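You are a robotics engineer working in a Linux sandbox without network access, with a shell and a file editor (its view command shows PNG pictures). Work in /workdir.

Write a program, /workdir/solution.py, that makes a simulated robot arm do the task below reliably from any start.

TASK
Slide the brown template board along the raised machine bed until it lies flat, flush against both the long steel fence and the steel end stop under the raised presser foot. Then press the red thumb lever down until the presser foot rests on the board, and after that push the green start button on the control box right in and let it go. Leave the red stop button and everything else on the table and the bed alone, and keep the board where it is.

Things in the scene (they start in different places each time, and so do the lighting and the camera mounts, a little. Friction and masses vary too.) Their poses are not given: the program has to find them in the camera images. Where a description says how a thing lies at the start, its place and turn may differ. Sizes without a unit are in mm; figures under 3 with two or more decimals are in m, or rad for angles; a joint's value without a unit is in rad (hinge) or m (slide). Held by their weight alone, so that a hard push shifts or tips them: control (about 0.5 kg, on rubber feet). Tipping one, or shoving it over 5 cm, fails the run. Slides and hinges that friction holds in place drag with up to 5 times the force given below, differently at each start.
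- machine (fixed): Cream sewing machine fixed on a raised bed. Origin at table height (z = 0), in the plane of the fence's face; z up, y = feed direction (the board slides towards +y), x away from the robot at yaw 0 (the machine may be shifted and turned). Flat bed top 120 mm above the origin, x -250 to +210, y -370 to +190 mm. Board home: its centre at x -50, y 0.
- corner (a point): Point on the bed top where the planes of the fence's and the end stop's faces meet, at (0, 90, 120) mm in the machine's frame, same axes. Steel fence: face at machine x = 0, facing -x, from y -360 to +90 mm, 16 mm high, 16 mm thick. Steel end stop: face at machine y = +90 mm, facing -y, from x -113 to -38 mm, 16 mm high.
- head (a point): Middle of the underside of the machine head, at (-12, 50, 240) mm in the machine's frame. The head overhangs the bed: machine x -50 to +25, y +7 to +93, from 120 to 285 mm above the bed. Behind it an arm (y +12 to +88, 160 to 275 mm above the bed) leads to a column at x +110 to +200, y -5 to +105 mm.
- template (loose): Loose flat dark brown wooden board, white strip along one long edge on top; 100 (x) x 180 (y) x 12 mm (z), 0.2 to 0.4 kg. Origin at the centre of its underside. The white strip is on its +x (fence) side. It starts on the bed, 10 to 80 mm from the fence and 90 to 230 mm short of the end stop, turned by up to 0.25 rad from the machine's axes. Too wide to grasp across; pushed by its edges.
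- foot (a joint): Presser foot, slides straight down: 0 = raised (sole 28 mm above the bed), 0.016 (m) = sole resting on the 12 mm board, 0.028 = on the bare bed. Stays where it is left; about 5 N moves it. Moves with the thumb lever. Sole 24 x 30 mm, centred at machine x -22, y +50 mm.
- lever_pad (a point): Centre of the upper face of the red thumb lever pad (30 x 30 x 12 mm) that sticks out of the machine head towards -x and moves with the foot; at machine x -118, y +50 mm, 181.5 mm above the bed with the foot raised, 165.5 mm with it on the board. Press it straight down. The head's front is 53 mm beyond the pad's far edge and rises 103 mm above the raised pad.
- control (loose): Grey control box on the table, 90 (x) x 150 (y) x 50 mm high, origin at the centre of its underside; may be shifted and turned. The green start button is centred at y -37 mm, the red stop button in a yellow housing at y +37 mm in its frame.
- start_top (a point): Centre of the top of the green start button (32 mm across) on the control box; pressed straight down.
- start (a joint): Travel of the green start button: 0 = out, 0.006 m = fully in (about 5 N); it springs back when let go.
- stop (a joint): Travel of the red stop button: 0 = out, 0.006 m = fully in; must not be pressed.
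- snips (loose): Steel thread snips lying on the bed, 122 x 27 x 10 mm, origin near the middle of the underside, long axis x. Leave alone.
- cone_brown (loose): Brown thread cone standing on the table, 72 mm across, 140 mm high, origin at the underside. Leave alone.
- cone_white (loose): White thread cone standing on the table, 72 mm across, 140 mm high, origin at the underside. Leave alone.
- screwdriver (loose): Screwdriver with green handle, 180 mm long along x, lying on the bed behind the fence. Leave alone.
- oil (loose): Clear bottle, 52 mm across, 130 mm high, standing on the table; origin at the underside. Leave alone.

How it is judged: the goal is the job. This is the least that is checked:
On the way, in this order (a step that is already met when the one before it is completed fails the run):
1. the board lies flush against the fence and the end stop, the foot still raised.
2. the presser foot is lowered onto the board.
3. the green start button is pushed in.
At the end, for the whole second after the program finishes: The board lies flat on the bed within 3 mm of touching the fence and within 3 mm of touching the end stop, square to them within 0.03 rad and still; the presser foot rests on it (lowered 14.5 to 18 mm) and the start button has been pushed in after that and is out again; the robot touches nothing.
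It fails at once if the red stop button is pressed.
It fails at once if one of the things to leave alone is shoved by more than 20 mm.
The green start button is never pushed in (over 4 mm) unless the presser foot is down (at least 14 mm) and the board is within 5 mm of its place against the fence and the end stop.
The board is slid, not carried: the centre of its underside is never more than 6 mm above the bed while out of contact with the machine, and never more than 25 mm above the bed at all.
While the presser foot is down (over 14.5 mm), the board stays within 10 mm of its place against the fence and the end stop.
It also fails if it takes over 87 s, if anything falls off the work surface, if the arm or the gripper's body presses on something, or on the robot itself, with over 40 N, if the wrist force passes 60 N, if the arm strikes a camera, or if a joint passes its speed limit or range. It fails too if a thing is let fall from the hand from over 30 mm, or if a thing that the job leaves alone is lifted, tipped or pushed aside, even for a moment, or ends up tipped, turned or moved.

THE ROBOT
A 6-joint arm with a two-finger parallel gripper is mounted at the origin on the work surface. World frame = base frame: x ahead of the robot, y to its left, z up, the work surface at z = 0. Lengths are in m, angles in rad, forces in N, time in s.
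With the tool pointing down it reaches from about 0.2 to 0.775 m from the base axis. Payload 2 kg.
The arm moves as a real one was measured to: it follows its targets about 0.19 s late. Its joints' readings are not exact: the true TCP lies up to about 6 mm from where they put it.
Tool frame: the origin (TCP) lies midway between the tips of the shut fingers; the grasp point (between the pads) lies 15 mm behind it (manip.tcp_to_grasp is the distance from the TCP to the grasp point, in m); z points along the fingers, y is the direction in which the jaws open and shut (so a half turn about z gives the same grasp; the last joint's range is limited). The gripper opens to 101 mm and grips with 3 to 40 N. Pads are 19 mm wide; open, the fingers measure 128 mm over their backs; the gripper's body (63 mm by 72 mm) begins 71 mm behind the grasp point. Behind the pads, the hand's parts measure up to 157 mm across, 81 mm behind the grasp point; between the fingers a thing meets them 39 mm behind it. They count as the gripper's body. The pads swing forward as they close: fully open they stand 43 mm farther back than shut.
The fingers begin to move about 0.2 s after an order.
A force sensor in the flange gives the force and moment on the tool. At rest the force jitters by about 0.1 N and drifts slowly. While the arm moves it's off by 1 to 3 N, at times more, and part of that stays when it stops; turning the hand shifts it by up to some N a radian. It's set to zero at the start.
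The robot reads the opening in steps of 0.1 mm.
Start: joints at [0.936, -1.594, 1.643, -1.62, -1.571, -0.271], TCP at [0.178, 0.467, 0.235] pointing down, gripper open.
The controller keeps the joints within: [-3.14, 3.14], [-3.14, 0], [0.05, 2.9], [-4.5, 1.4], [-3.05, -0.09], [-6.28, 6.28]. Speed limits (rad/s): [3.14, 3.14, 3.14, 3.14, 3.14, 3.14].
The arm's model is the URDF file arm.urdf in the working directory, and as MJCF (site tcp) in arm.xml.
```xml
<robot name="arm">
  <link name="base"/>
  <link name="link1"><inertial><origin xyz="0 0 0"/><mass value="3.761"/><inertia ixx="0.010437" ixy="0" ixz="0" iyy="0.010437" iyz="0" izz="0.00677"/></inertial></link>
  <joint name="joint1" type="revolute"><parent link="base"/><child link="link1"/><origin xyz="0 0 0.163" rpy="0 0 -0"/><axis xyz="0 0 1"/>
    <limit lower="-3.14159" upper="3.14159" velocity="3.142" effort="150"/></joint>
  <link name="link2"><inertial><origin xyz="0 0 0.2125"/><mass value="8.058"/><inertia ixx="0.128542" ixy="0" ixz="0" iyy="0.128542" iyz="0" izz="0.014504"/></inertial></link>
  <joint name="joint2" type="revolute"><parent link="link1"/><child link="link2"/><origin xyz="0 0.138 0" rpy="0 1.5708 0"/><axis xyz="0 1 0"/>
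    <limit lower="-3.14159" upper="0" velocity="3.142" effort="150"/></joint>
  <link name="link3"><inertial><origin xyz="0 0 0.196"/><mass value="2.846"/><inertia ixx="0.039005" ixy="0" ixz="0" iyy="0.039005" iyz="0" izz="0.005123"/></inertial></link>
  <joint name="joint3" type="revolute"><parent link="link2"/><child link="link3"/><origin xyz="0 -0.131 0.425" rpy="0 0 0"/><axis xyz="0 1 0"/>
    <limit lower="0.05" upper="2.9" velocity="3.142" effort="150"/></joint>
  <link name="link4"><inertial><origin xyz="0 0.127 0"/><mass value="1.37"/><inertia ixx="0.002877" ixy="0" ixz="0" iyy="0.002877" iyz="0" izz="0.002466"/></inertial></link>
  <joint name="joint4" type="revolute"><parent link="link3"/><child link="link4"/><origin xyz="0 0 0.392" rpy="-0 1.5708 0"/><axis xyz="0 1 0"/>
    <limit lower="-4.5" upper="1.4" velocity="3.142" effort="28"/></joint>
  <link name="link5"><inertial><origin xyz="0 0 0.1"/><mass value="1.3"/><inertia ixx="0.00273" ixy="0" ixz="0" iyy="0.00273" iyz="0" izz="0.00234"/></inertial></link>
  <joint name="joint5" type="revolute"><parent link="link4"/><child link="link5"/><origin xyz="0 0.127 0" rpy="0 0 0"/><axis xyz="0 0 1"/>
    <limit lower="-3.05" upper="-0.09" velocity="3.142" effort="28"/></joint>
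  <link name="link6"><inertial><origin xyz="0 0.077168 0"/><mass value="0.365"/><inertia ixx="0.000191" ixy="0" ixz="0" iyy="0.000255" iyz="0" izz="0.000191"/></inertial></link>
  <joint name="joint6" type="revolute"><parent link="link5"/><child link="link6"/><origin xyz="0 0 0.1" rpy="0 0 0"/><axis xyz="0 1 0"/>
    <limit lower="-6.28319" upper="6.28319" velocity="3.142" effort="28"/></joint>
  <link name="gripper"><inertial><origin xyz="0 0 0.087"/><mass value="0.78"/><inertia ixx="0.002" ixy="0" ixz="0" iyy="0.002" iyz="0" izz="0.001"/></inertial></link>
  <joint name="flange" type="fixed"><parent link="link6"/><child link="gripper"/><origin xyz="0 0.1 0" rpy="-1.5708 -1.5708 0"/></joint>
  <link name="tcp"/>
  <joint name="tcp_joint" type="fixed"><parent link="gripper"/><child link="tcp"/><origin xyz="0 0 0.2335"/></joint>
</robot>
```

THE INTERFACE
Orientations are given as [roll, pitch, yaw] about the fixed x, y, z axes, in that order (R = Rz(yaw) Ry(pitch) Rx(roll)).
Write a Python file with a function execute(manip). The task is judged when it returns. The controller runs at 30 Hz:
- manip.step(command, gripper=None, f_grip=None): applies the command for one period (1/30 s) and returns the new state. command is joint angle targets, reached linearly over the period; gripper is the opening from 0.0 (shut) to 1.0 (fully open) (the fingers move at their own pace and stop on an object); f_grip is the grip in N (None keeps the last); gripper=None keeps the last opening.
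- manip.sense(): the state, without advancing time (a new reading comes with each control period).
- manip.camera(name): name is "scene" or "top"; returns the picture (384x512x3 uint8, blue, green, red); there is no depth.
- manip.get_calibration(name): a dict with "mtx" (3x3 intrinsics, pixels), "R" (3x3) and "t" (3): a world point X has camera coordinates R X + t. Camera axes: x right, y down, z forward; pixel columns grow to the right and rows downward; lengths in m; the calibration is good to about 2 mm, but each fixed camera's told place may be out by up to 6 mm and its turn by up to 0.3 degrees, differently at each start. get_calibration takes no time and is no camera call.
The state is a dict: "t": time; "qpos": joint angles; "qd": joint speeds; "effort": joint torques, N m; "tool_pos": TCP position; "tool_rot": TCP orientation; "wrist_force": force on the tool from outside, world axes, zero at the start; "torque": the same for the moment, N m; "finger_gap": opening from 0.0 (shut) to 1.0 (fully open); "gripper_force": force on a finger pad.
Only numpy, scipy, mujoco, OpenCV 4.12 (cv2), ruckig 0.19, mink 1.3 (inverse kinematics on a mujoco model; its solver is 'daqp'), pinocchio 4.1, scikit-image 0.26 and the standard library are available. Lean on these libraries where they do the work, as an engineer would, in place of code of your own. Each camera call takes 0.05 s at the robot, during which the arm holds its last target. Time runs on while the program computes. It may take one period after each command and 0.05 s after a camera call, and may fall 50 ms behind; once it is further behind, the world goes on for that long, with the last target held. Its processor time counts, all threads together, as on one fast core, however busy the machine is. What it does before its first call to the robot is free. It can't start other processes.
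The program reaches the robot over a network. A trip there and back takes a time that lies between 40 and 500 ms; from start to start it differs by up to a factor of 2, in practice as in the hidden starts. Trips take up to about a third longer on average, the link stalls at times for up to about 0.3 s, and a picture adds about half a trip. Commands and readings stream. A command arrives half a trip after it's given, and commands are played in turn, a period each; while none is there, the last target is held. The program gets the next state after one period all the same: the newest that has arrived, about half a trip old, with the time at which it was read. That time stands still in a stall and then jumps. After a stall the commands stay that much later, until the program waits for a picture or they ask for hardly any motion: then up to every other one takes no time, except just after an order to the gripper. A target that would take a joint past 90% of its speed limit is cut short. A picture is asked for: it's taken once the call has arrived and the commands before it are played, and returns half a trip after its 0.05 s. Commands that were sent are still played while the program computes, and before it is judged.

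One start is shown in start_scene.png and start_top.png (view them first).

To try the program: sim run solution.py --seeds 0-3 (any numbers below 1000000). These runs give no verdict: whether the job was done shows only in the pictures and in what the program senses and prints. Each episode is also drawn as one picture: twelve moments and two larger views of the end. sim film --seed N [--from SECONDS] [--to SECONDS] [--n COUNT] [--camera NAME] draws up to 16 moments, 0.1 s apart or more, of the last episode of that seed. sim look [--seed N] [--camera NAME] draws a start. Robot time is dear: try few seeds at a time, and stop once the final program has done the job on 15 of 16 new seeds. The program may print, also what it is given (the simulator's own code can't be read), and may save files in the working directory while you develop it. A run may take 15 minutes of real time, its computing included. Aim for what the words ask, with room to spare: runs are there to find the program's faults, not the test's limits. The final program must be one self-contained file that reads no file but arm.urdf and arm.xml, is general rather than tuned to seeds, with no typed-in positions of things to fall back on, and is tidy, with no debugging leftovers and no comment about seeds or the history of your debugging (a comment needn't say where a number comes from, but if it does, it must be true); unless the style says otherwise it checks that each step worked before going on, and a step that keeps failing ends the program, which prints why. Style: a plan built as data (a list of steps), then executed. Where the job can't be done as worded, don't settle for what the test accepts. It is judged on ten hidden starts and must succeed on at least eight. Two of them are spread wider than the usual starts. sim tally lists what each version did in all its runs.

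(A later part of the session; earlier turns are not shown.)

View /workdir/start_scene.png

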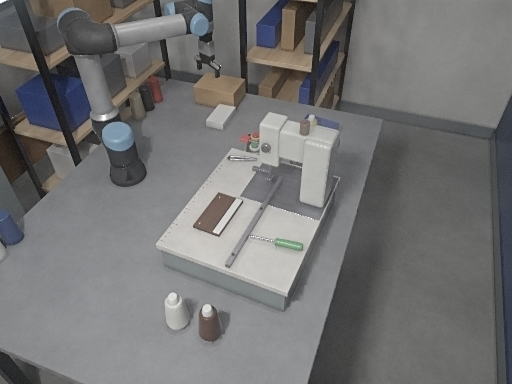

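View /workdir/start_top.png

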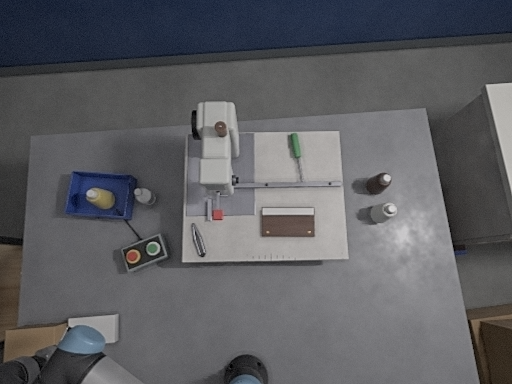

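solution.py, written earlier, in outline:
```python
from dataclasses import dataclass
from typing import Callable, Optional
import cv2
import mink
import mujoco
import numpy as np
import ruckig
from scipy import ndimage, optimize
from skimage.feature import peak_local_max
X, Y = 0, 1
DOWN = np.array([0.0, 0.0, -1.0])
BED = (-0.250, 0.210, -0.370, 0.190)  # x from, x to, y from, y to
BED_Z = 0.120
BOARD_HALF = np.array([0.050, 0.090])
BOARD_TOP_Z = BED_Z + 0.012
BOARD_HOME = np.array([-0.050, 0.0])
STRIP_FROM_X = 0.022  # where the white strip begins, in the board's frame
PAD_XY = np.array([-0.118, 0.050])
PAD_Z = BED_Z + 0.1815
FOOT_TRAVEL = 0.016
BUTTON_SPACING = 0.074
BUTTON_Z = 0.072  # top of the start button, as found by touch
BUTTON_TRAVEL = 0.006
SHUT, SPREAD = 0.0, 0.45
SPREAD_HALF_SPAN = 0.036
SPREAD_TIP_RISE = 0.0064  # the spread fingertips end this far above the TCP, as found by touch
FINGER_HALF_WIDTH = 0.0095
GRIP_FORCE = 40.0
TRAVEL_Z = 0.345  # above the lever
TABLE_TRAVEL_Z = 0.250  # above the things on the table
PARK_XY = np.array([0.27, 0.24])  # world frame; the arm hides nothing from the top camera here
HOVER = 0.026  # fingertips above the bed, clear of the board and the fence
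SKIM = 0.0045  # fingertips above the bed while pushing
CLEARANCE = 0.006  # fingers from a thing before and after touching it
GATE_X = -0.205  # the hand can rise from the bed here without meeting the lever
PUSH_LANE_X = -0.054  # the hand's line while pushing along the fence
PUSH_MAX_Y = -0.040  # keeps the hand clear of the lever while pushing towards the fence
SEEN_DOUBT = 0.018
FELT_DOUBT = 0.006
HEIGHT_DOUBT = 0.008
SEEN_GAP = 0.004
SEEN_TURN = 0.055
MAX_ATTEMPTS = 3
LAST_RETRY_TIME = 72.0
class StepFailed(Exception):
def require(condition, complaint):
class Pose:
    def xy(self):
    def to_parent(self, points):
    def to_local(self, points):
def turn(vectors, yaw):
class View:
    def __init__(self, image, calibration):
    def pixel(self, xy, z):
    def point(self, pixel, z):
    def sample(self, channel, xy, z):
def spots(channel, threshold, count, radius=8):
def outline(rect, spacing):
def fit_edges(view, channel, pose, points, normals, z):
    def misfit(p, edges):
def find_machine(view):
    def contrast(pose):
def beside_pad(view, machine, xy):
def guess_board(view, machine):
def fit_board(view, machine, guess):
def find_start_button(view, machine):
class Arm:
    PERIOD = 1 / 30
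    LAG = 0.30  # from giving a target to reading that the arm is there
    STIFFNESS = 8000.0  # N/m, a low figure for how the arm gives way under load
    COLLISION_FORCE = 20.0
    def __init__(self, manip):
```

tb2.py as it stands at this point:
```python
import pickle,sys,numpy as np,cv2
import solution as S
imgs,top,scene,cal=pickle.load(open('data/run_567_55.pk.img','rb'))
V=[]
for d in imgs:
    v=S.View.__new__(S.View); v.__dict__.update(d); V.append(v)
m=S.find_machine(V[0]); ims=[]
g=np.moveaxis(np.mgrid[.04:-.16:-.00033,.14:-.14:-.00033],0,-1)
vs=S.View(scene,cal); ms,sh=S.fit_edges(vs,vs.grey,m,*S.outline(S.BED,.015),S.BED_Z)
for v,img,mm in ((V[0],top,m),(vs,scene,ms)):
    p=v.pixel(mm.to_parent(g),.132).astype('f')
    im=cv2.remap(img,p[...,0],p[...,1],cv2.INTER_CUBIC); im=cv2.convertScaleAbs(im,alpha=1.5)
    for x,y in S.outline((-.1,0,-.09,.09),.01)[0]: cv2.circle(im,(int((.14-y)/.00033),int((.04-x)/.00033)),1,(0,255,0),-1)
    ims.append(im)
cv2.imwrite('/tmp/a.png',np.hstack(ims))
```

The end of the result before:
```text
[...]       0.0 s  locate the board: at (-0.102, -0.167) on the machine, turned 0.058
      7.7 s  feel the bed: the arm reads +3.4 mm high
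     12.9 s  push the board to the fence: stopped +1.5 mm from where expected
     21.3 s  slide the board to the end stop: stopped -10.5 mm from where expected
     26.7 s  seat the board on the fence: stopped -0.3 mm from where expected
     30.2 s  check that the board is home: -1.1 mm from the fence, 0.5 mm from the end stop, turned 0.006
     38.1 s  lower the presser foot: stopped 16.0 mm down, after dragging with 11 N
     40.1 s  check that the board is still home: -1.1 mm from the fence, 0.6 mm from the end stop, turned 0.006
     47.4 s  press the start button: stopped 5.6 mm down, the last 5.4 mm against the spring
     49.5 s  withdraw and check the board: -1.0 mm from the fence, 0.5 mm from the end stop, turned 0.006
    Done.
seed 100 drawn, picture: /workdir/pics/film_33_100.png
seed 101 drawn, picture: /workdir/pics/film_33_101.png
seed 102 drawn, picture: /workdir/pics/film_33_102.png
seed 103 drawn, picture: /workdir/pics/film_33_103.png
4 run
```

```bash
cd /workdir; sim run solution.py --seeds 104-107 | tee r2.txt | grep -v "survey\|still home\|drawn"; sim run solution.py --seeds 108-111 | tee r3.txt | grep -v "survey\|still home\|drawn"
```

```text
seed 104: ran (52.68 s, 0.13 s of it while the program computed)
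  peaks (forces smoothed over 0.04 s; joint_speed as a share of its limit): {'wrist_N': 20.61, 'joint_speed': 0.7}
  printed:
      0.0 s  locate the board: at (-0.120, -0.171) on the machine, turned 0.191
      7.0 s  feel the bed: the arm reads +3.3 mm high
     13.2 s  push the board to the fence: stopped +6.5 mm from where expected
     23.1 s  slide the board to the end stop: stopped -1.0 mm from where expected
     28.6 s  seat the board on the fence: stopped -0.2 mm from where expected
     32.0 s  check that the board is home: -0.5 mm from the fence, -0.6 mm from the end stop, turned -0.001
     39.8 s  lower the presser foot: stopped 15.9 mm down, after dragging with 11 N
     49.0 s  press the start button: stopped 5.6 mm down, the last 6.3 mm against the spring
     51.1 s  withdraw and check the board: -0.4 mm from the fence, -0.7 mm from the end stop, turned -0.001
    Done.
seed 105: ran (51.48 s, 0.08 s of it while the program computed)
  peaks (forces smoothed over 0.04 s; joint_speed as a share of its limit): {'wrist_N': 24.55, 'joint_speed': 0.69}
  printed:
      0.0 s  locate the board: at (-0.106, -0.200) on the machine, turned 0.169
      7.4 s  feel the bed: the arm reads +3.4 mm high
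     12.5 s  push the board to the fence: stopped -3.2 mm from where expected
     21.8 s  slide the board to the end stop: stopped -8.2 mm from where expected
     27.1 s  seat the board on the fence: stopped -1.0 mm from where expected
     30.7 s  check that the board is home: 0.1 mm from the fence, 0.0 mm from the end stop, turned -0.001
     38.5 s  lower the presser foot: stopped 16.1 mm down, after dragging with 9 N
     47.8 s  press the start button: stopped 5.7 mm down, the last 5.5 mm against the spring
     49.9 s  withdraw and check the board: 0.2 mm from the fence, -0.0 mm from the end stop, turned -0.001
    Done.
seed 106: ran (51.66 s, 0.12 s of it while the program computed)
  peaks (forces smoothed over 0.04 s; joint_speed as a share of its limit): {'wrist_N': 20.44, 'joint_speed': 0.71}
  printed:
      0.0 s  locate the board: at (-0.094, -0.110) on the machine, turned -0.004
      7.4 s  feel the bed: the arm reads +3.5 mm high
     12.2 s  push the board to the fence: stopped -0.5 mm from where expected
     21.9 s  slide the board to the end stop: stopped +4.0 mm from where expected
     27.3 s  seat the board on the fence: stopped -0.6 mm from where expected
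     30.7 s  check that the board is home: 0.7 mm from the fence, 0.7 mm from the end stop, turned 0.004
     38.8 s  lower the presser foot: stopped 15.8 mm down, after dragging with 9 N
     47.9 s  press the start button: stopped 5.4 mm down, the last 4.4 mm against the spring
     50.1 s  withdraw and check the board: 0.7 mm from the fence, 0.8 mm from the end stop, turned 0.003
    Done.
seed 107: ran (53.93 s, 0.19 s of it while the program computed)
  peaks (forces smoothed over 0.04 s; joint_speed as a share of its limit): {'wrist_N': 21.4, 'joint_speed': 0.7}
  printed:
      0.0 s  locate the board: at (-0.098, -0.198) on the machine, turned -0.019
      7.8 s  feel the bed: the arm reads +3.4 mm high
     13.1 s  push the board to the fence: stopped +3.2 mm from where expected
     24.2 s  slide the board to the end stop: stopped +6.1 mm from where expected
     29.7 s  seat the board on the fence: stopped -0.9 mm from where expected
     33.1 s  check that the board is home: -0.7 mm from the fence, 0.1 mm from the end stop, turned 0.003
     41.0 s  lower the presser foot: stopped 16.0 mm down, after dragging with 11 N
     50.2 s  press the start button: stopped 5.7 mm down, the last 6.3 mm against the spring
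     52.3 s  withdraw and check the board: -0.7 mm from the fence, -0.0 mm from the end stop, turned 0.005
    Done.
4 run
seed 108: ran (54.75 s, 0.08 s of it while the program computed)
  peaks (forces smoothed over 0.04 s; joint_speed as a share of its limit): {'wrist_N': 21.01, 'joint_speed': 0.69}
  printed:
      0.0 s  locate the board: at (-0.121, -0.211) on the machine, turned 0.197
      7.2 s  feel the bed: the arm reads +3.8 mm high
     13.0 s  push the board to the fence: stopped +1.6 mm from where expected
     24.3 s  slide the board to the end stop: stopped +4.3 mm from where expected
     29.8 s  seat the board on the fence: stopped -0.2 mm from where expected
     33.5 s  check that the board is home: -0.5 mm from the fence, -0.4 mm from the end stop, turned -0.015
     41.7 s  lower the presser foot: stopped 16.2 mm down, after dragging with 11 N
     51.0 s  press the start button: stopped 6.1 mm down, the last 6.0 mm against the spring
     53.1 s  withdraw and check the board: -0.5 mm from the fence, -0.5 mm from the end stop, turned -0.013
    Done.
seed 109: ran (56.03 s, 0.1 s of it while the program computed)
  peaks (forces smoothed over 0.04 s; joint_speed as a share of its limit): {'wrist_N': 25.19, 'joint_speed': 0.7}
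  printed:
      0.0 s  locate the board: at (-0.101, -0.196) on the machine, turned 0.000
      7.8 s  feel the bed: the arm reads +3.8 mm high
     13.4 s  push the board to the fence: stopped +2.7 mm from where expected
     25.1 s  slide the board to the end stop: stopped +10.0 mm from where expected
     30.6 s  seat the board on the fence: stopped -0.4 mm from where expected
     34.2 s  check that the board is home: -0.9 mm from the fence, -0.8 mm from the end stop, turned -0.002
     42.8 s  lower the presser foot: stopped 16.2 mm down, after dragging with 11 N
     52.2 s  press the start button: stopped 6.1 mm down, the last 6.2 mm against the spring
     54.4 s  withdraw and check the board: -0.8 mm from the fence, -0.8 mm from the end stop, turned 0.001
    Done.
seed 110: ran (53.37 s, 0.12 s of it while the program computed)
  peaks (forces smoothed over 0.04 s; joint_speed as a share of its limit): {'wrist_N': 21.76, 'joint_speed': 0.71}
  printed:
      0.0 s  locate the board: at (-0.120, -0.114) on the machine, turned 0.099
      7.0 s  feel the bed: the arm reads +3.3 mm high
     13.8 s  push the board to the fence: stopped +10.5 mm from where expected
     23.6 s  slide the board to the end stop: stopped +4.7 mm from where expected
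     29.4 s  seat the board on the fence: stopped -0.2 mm from where expected
     32.7 s  check that the board is home: -0.8 mm from the fence, -1.5 mm from the end stop, turned -0.009
     40.6 s  lower the presser foot: stopped 15.6 mm down, after dragging with 11 N
     49.5 s  press the start button: stopped 5.1 mm down, the last 3.8 mm against the spring
     51.7 s  withdraw and check the board: -0.8 mm from the fence, -1.1 mm from the end stop, turned -0.010
    Done.
seed 111: ran (52.07 s, 0.07 s of it while the program computed)
  peaks (forces smoothed over 0.04 s; joint_speed as a share of its limit): {'wrist_N': 23.42, 'joint_speed': 0.71}
  printed:
      0.0 s  locate the board: at (-0.122, -0.123) on the machine, turned 0.170
      7.0 s  feel the bed: the arm reads +3.1 mm high
     12.5 s  push the board to the fence: stopped +1.1 mm from where expected
     23.0 s  slide the board to the end stop: stopped +7.8 mm from where expected
     28.5 s  seat the board on the fence: stopped -0.6 mm from where expected
     31.9 s  check that the board is home: -0.6 mm from the fence, -1.1 mm from the end stop, turned -0.003
     39.6 s  lower the presser foot: stopped 15.9 mm down, after dragging with 11 N
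     48.4 s  press the start button: stopped 5.3 mm down, the last 4.0 mm against the spring
     50.5 s  withdraw and check the board: -0.6 mm from the fence, -1.0 mm from the end stop, turned -0.001
    Done.
4 run
```

```bash
cd /workdir; sim run solution.py --seeds 112-115 | tee r4.txt | grep -v "survey\|still home\|drawn"; sim tally solution.py; ls pics | grep film_; for s in $(seq 100 115); do sim look --seed $s --camera top > /dev/null; done
python - <<'E'
import cv2,glob,numpy as np
ims=[];ends=[]
for s in range(100,116):
    f=cv2.imread(glob.glob('pics/film_*_%d.png'%s)[0]); e=cv2.resize(f[675:1125,:600],(512,384),interpolation=cv2.INTER_AREA); a=cv2.imread('pics/look_%d.png'%s)
    g=lambda i:cv2.GaussianBlur(cv2.cvtColor(i,cv2.COLOR_BGR2GRAY),(0,0),.8)
    ims.append(cv2.merge([g(e),g(e),g(a)])[70:310,40:460]); ends.append(e[70:310,40:460])
for n,l in(('a',ims),('b',ends)): cv2.imwrite('/tmp/%s.png'%n,np.vstack([np.hstack(l[i:i+4]) for i in range(0,16,4)]))
E
```

View /tmp/a.png

```text
seed 112: ran (50.75 s, 0.12 s of it while the program computed)
  peaks (forces smoothed over 0.04 s; joint_speed as a share of its limit): {'wrist_N': 22.75, 'joint_speed': 0.73}
  printed:
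      0.0 s  locate the board: at (-0.131, -0.161) on the machine, turned -0.123
      6.8 s  feel the bed: the arm reads +3.0 mm high
     12.2 s  push the board to the fence: stopped -0.2 mm from where expected
     21.4 s  slide the board to the end stop: stopped -5.3 mm from where expected
     26.9 s  seat the board on the fence: stopped -0.0 mm from where expected
     30.3 s  check that the board is home: 0.6 mm from the fence, 0.6 mm from the end stop, turned -0.013
     38.1 s  lower the presser foot: stopped 15.6 mm down, after dragging with 11 N
     46.9 s  press the start button: stopped 4.7 mm down, the last 5.2 mm against the spring
     49.1 s  withdraw and check the board: 0.5 mm from the fence, -0.5 mm from the end stop, turned -0.012
    Done.
seed 113: ran (50.41 s, 0.15 s of it while the program computed)
  peaks (forces smoothed over 0.04 s; joint_speed as a share of its limit): {'wrist_N': 21.3, 'joint_speed': 0.69}
  printed:
      0.0 s  locate the board: at (-0.108, -0.100) on the machine, turned -0.165
      7.4 s  feel the bed: the arm reads +3.5 mm high
     12.0 s  push the board to the fence: stopped -3.8 mm from where expected
     20.3 s  slide the board to the end stop: stopped -2.2 mm from where expected
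     25.8 s  seat the board on the fence: stopped -0.2 mm from where expected
     29.5 s  check that the board is home: -0.9 mm from the fence, -0.3 mm from the end stop, turned 0.010
     37.7 s  lower the presser foot: stopped 16.1 mm down, after dragging with 10 N
     46.7 s  press the start button: stopped 5.9 mm down, the last 5.1 mm against the spring
     48.9 s  withdraw and check the board: -0.8 mm from the fence, -0.3 mm from the end stop, turned 0.011
    Done.
seed 114: ran (53.28 s, 0.19 s of it while the program computed)
  peaks (forces smoothed over 0.04 s; joint_speed as a share of its limit): {'wrist_N': 21.22, 'joint_speed': 0.7}
  printed:
      0.0 s  locate the board: at (-0.117, -0.202) on the machine, turned 0.167
      7.0 s  feel the bed: the arm reads +3.3 mm high
     13.0 s  push the board to the fence: stopped +4.9 mm from where expected
     23.9 s  slide the board to the end stop: stopped +4.9 mm from where expected
     29.5 s  seat the board on the fence: stopped -0.3 mm from where expected
     32.8 s  check that the board is home: 0.2 mm from the fence, -0.6 mm from the end stop, turned 0.000
     40.6 s  lower the presser foot: stopped 15.8 mm down, after dragging with 10 N
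     49.5 s  press the start button: stopped 5.2 mm down, the last 5.1 mm against the spring
     51.7 s  withdraw and check the board: 0.1 mm from the fence, -0.6 mm from the end stop, turned -0.002
    Done.
seed 115: stopped at 87.00 s: out of time (87.0 s, 0.08 s of it while the program computed)
  peaks (forces smoothed over 0.04 s; joint_speed as a share of its limit): {'wrist_N': 17.99, 'joint_speed': 0.68}
  printed:
      0.0 s  locate the board: at (-0.124, -0.154) on the machine, turned -0.098
      7.0 s  feel the bed: the arm reads +3.5 mm high
     13.3 s  push the board to the fence: stopped +6.9 mm from where expected
     22.4 s  slide the board to the end stop: stopped -1.8 mm from where expected
     27.7 s  seat the board on the fence: stopped -0.6 mm from where expected
     31.3 s  check that the board is home FAILED: the board is 1.0 mm from the fence, 0.4 mm from the end stop, turned -0.079
     31.6 s  locate the board: at (-0.051, -0.000) on the machine, turned -0.081
     38.4 s  feel the bed: the arm reads +3.5 mm high
     43.5 s  push the board to the fence: stopped +6.3 mm from where expected
     50.3 s  slide the board to the end stop: stopped -1.8 mm from where expected
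     55.9 s  seat the board on the fence: stopped +0.0 mm from where expected
     59.6 s  check that the board is home FAILED: the board is 0.9 mm from the fence, 0.4 mm from the end stop, turned -0.079
     59.8 s  locate the board: at (-0.051, -0.000) on the machine, turned -0.077
     66.6 s  feel the bed: the arm reads +3.5 mm high
     71.7 s  push the board to the fence: stopped +6.4 mm from where expected
     78.5 s  slide the board to the end stop: stopped -1.8 mm from where expected
     84.0 s  seat the board on the fence: stopped +0.0 mm from where expected
4 run
version 1, grab.py: 4 runs, on seeds 0-3; peak wrist force 0 N, highest fall 0 mm, largest shift of a thing to be left alone 0 mm
version 2, grab.py: 16 runs, on seeds 4-19; peak wrist force 0 N, highest fall 0 mm, largest shift of a thing to be left alone 0 mm
version 3, exp1.py: 1 runs, on seeds 0; peak wrist force 36 N, highest fall 0 mm, largest shift of a thing to be left alone 0 mm
version 4, dev.py: 2 runs, on seeds 0-1; peak wrist force 25 N, highest fall 0 mm, largest shift of a thing to be left alone 0 mm
version 5, dev.py: 4 runs, on seeds 2-3,7,19; peak wrist force 23 N, highest fall 0 mm, largest shift of a thing to be left alone 0 mm
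version 6, dev1.py: 1 runs, on seeds 12; peak wrist force 21 N, highest fall 0 mm, largest shift of a thing to be left alone 0 mm
version 7, dev2.py: 1 runs, on seeds 13; peak wrist force 21 N, highest fall 0 mm, largest shift of a thing to be left alone 0 mm
version 8, solution.py as it stands: 16 runs, on seeds 100-115; peak wrist force 25 N, highest fall 0 mm, largest shift of a thing to be left alone 0 mm
film_21_0.png
film_23_0.png
film_23_1.png
film_27_19.png
film_27_2.png
film_27_3.png
film_27_7.png
film_28_12.png
film_29_13.png
film_33_100.png
film_33_101.png
film_33_102.png
film_33_103.png
film_37_104.png
film_37_105.png
film_37_106.png
film_37_107.png
film_41_108.png
film_41_109.png
film_41_110.png
film_41_111.png
film_45_112.png
film_45_113.png
film_45_114.png
film_45_115.png
[ WARN:0@0.095] global loadsave.cpp:275 findDecoder imread_('pics/look_100.png'): can't open/read file: check file path/integrity
Traceback (most recent call last):
  File "<stdin>", line 6, in <module>
  File "<stdin>", line 5, in <lambda>
cv2.error: OpenCV(4.12.0) /io/opencv/modules/imgproc/src/color.cpp:199: error: (-215:Assertion failed) !_src.empty() in function 'cvtColor'
```

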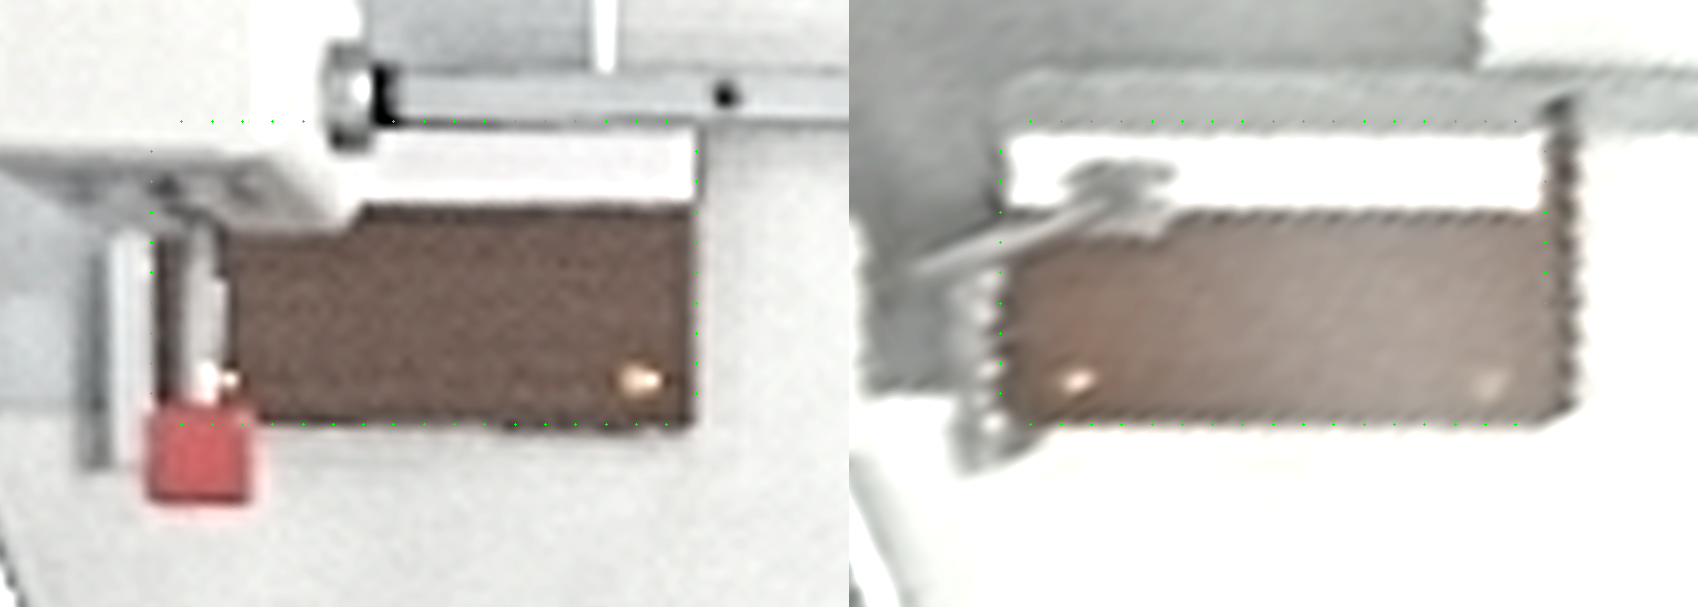

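```bash
cd /workdir; (cat solution.py; echo "del PLAN[7:]; MAX_ATTEMPTS=1"; cat devtail.py) > dev3.py; sim run dev3.py --seeds 115 | tail -7; F=$(ls -t data/run_*.img | head -1); sed -i "s#data/run_567_55.pk.img#$F#; s/alpha=1.5/alpha=1.2/" tb2.py; python tb2.py
```

View /tmp/a.png

```text
     22.4 s  slide the board to the end stop: stopped -1.8 mm from where expected
     27.7 s  seat the board on the fence: stopped -0.6 mm from where expected
     31.3 s  check that the board is home FAILED: the board is 1.0 mm from the fence, 0.4 mm from the end stop, turned -0.079
    Giving up: no attempts or no time left to check that the board is home; the board is 1.0 mm from the fence, 0.4 mm from the end stop, turned -0.079.
    /workdir/data/run_577_-96.pk
seed 115 drawn, picture: /workdir/pics/film_46_115.png
1 run
```

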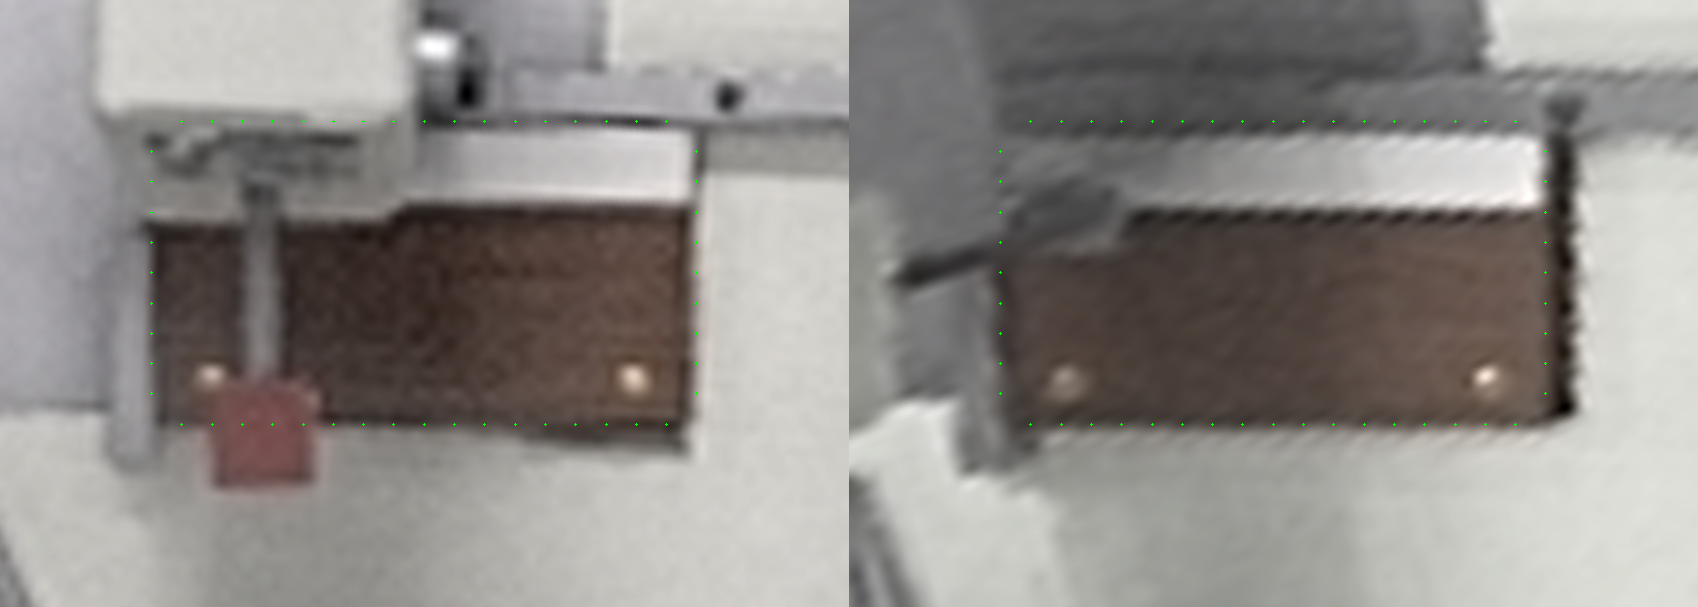

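```bash
cd /workdir; cat > tb3.py <<'E'
import pickle,glob,numpy as np,cv2
import solution as S
from solution import *
def fit(view,machine,guess,k,strip):
    pose = Pose(*machine.to_parent(guess.xy), machine.yaw + guess.yaw)
    points, normals = outline((-BOARD_HALF[X], STRIP_FROM_X, -BOARD_HALF[Y], BOARD_HALF[Y]), 0.005)
    usable = ((normals[:, X] <= 0)|(strip&(points[:,Y]<0))) & beside_pad(view, machine, pose.to_parent(points))
    points, normals = points[usable], normals[usable]
    side_seen = (((pose.to_local(view.eye[:2]) - points) * normals).sum(1) > 0)&(normals[:,X]<=0)
    ch = view.red-view.grey/4 if k is None else view.red - k*np.log(view.grey+5)
    pose, share = fit_edges(view, ch, pose, points, normals, np.where(side_seen, BED_Z, BOARD_TOP_Z))
    return [*(1000*(BOARD_HOME-machine.to_local(pose.xy))), 1000*(pose.yaw - machine.yaw),100*share]
D=[]
for f in sorted(glob.glob('data/run_*.img')):
    V=[]
    for d in pickle.load(open(f,'rb'))[0]:
        v=S.View.__new__(S.View); v.__dict__.update(d); V.append(v)
    D+=[(v,S.find_machine(V[0])) for v in V[2:][-2:]]
def shade(v,m,rect):
    x0,x1,y0,y1=rect; p=v.pixel(m.to_parent(np.array([[x0,y0],[x1,y0],[x1,y1],[x0,y1]])),.126)
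    mask=np.zeros((384*4,512*4),np.uint8); cv2.fillPoly(mask,[np.int32(np.round((p+.5)*4-.5))],255)
    g=1-.45*cv2.GaussianBlur(cv2.resize(mask,(512,384),interpolation=cv2.INTER_AREA)/np.float32(255),(0,0),.4)
    w=S.View.__new__(S.View); w.__dict__.update(v.__dict__); w.grey=v.grey*g; w.red=v.red*g; return w
sets={'plain':D,'side':[(shade(v,m,(-.1-w,-.1,-.09,e)),m) for v,m in D[::2] for w in(.004,.007,.01) for e in(-.03,.09)],
 'rear':[(shade(v,m,(-.1,0,-.09-w,-.09)),m) for v,m in D[::2] for w in(.004,.007,.01)]}
np.set_printoptions(suppress=True,precision=1)
for k in (None,0,6,12,25):
  for strip in (False,True):
    print(k,strip,end=' ')
    for n,s in sets.items():
        r=np.array([fit(v,m,Pose(*BOARD_HOME,0),k,strip) for v,m in s])
        print('| %s x %.1f..%.1f y %.1f..%.1f yaw %.0f sh %.0f'%(n,r[:,0].min(),r[:,0].max(),r[:,1].min(),r[:,1].max(),abs(r[:,2]).max(),r[:,3].min()),end=' ')
    print()
E
python tb3.py
```

```text
None False | plain x -1.6..1.0 y -0.7..0.6 yaw 79 sh 98 | side x -2.7..10.3 y -0.8..1.1 yaw 116 sh 87 | rear x -1.7..0.9 y -1.6..9.3 yaw 100 sh 80 
None True | plain x -1.8..-0.0 y -0.8..0.6 yaw 17 sh 90 | side x -2.5..6.4 y -1.0..0.7 yaw 44 sh 73 | rear x -1.7..-0.0 y -1.6..9.1 yaw 20 sh 86 
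0 False | plain x -3.8..-0.3 y -3.0..0.4 yaw 27 sh 86 | side x -3.3..-0.5 y -2.9..0.2 yaw 20 sh 86 | rear x -3.9..0.2 y -2.6..-0.6 yaw 23 sh 91 
0 True | plain x -2.0..1.0 y -2.9..0.8 yaw 38 sh 92 | side x -2.3..0.3 y -2.6..0.2 yaw 18 sh 90 | rear x -2.0..1.1 y -2.4..-0.6 yaw 24 sh 92 
6 False | plain x -2.2..0.5 y -1.3..0.1 yaw 36 sh 98 | side x -2.6..1.4 y -1.4..0.2 yaw 74 sh 88 | rear x -2.1..0.5 y -2.1..-0.1 yaw 35 sh 98 
6 True | plain x -1.9..-0.0 y -1.3..0.2 yaw 10 sh 98 | side x -2.3..0.3 y -1.4..0.2 yaw 13 sh 92 | rear x -2.0..-0.1 y -2.0..-0.0 yaw 10 sh 98 
12 False | plain x -2.2..0.6 y -1.2..0.4 yaw 39 sh 98 | side x -2.7..9.3 y -1.1..0.5 yaw 104 sh 95 | rear x -2.1..0.5 y -2.2..2.7 yaw 46 sh 91 
12 True | plain x -1.9..-0.1 y -1.3..0.4 yaw 13 sh 93 | side x -2.3..1.3 y -1.3..0.4 yaw 24 sh 81 | rear x -1.9..-0.1 y -2.2..2.6 yaw 16 sh 93 
25 False | plain x -2.2..0.7 y -1.2..0.4 yaw 63 sh 100 | side x -2.9..9.8 y -1.1..0.6 yaw 108 sh 90 | rear x -2.2..0.6 y -1.5..9.0 yaw 77 sh 78 
25 True | plain x -1.9..-0.0 y -1.3..0.4 yaw 15 sh 92 | side x -2.5..5.8 y -1.4..0.5 yaw 38 sh 73 | rear x -1.9..-0.1 y -1.6..8.8 yaw 18 sh 81
```

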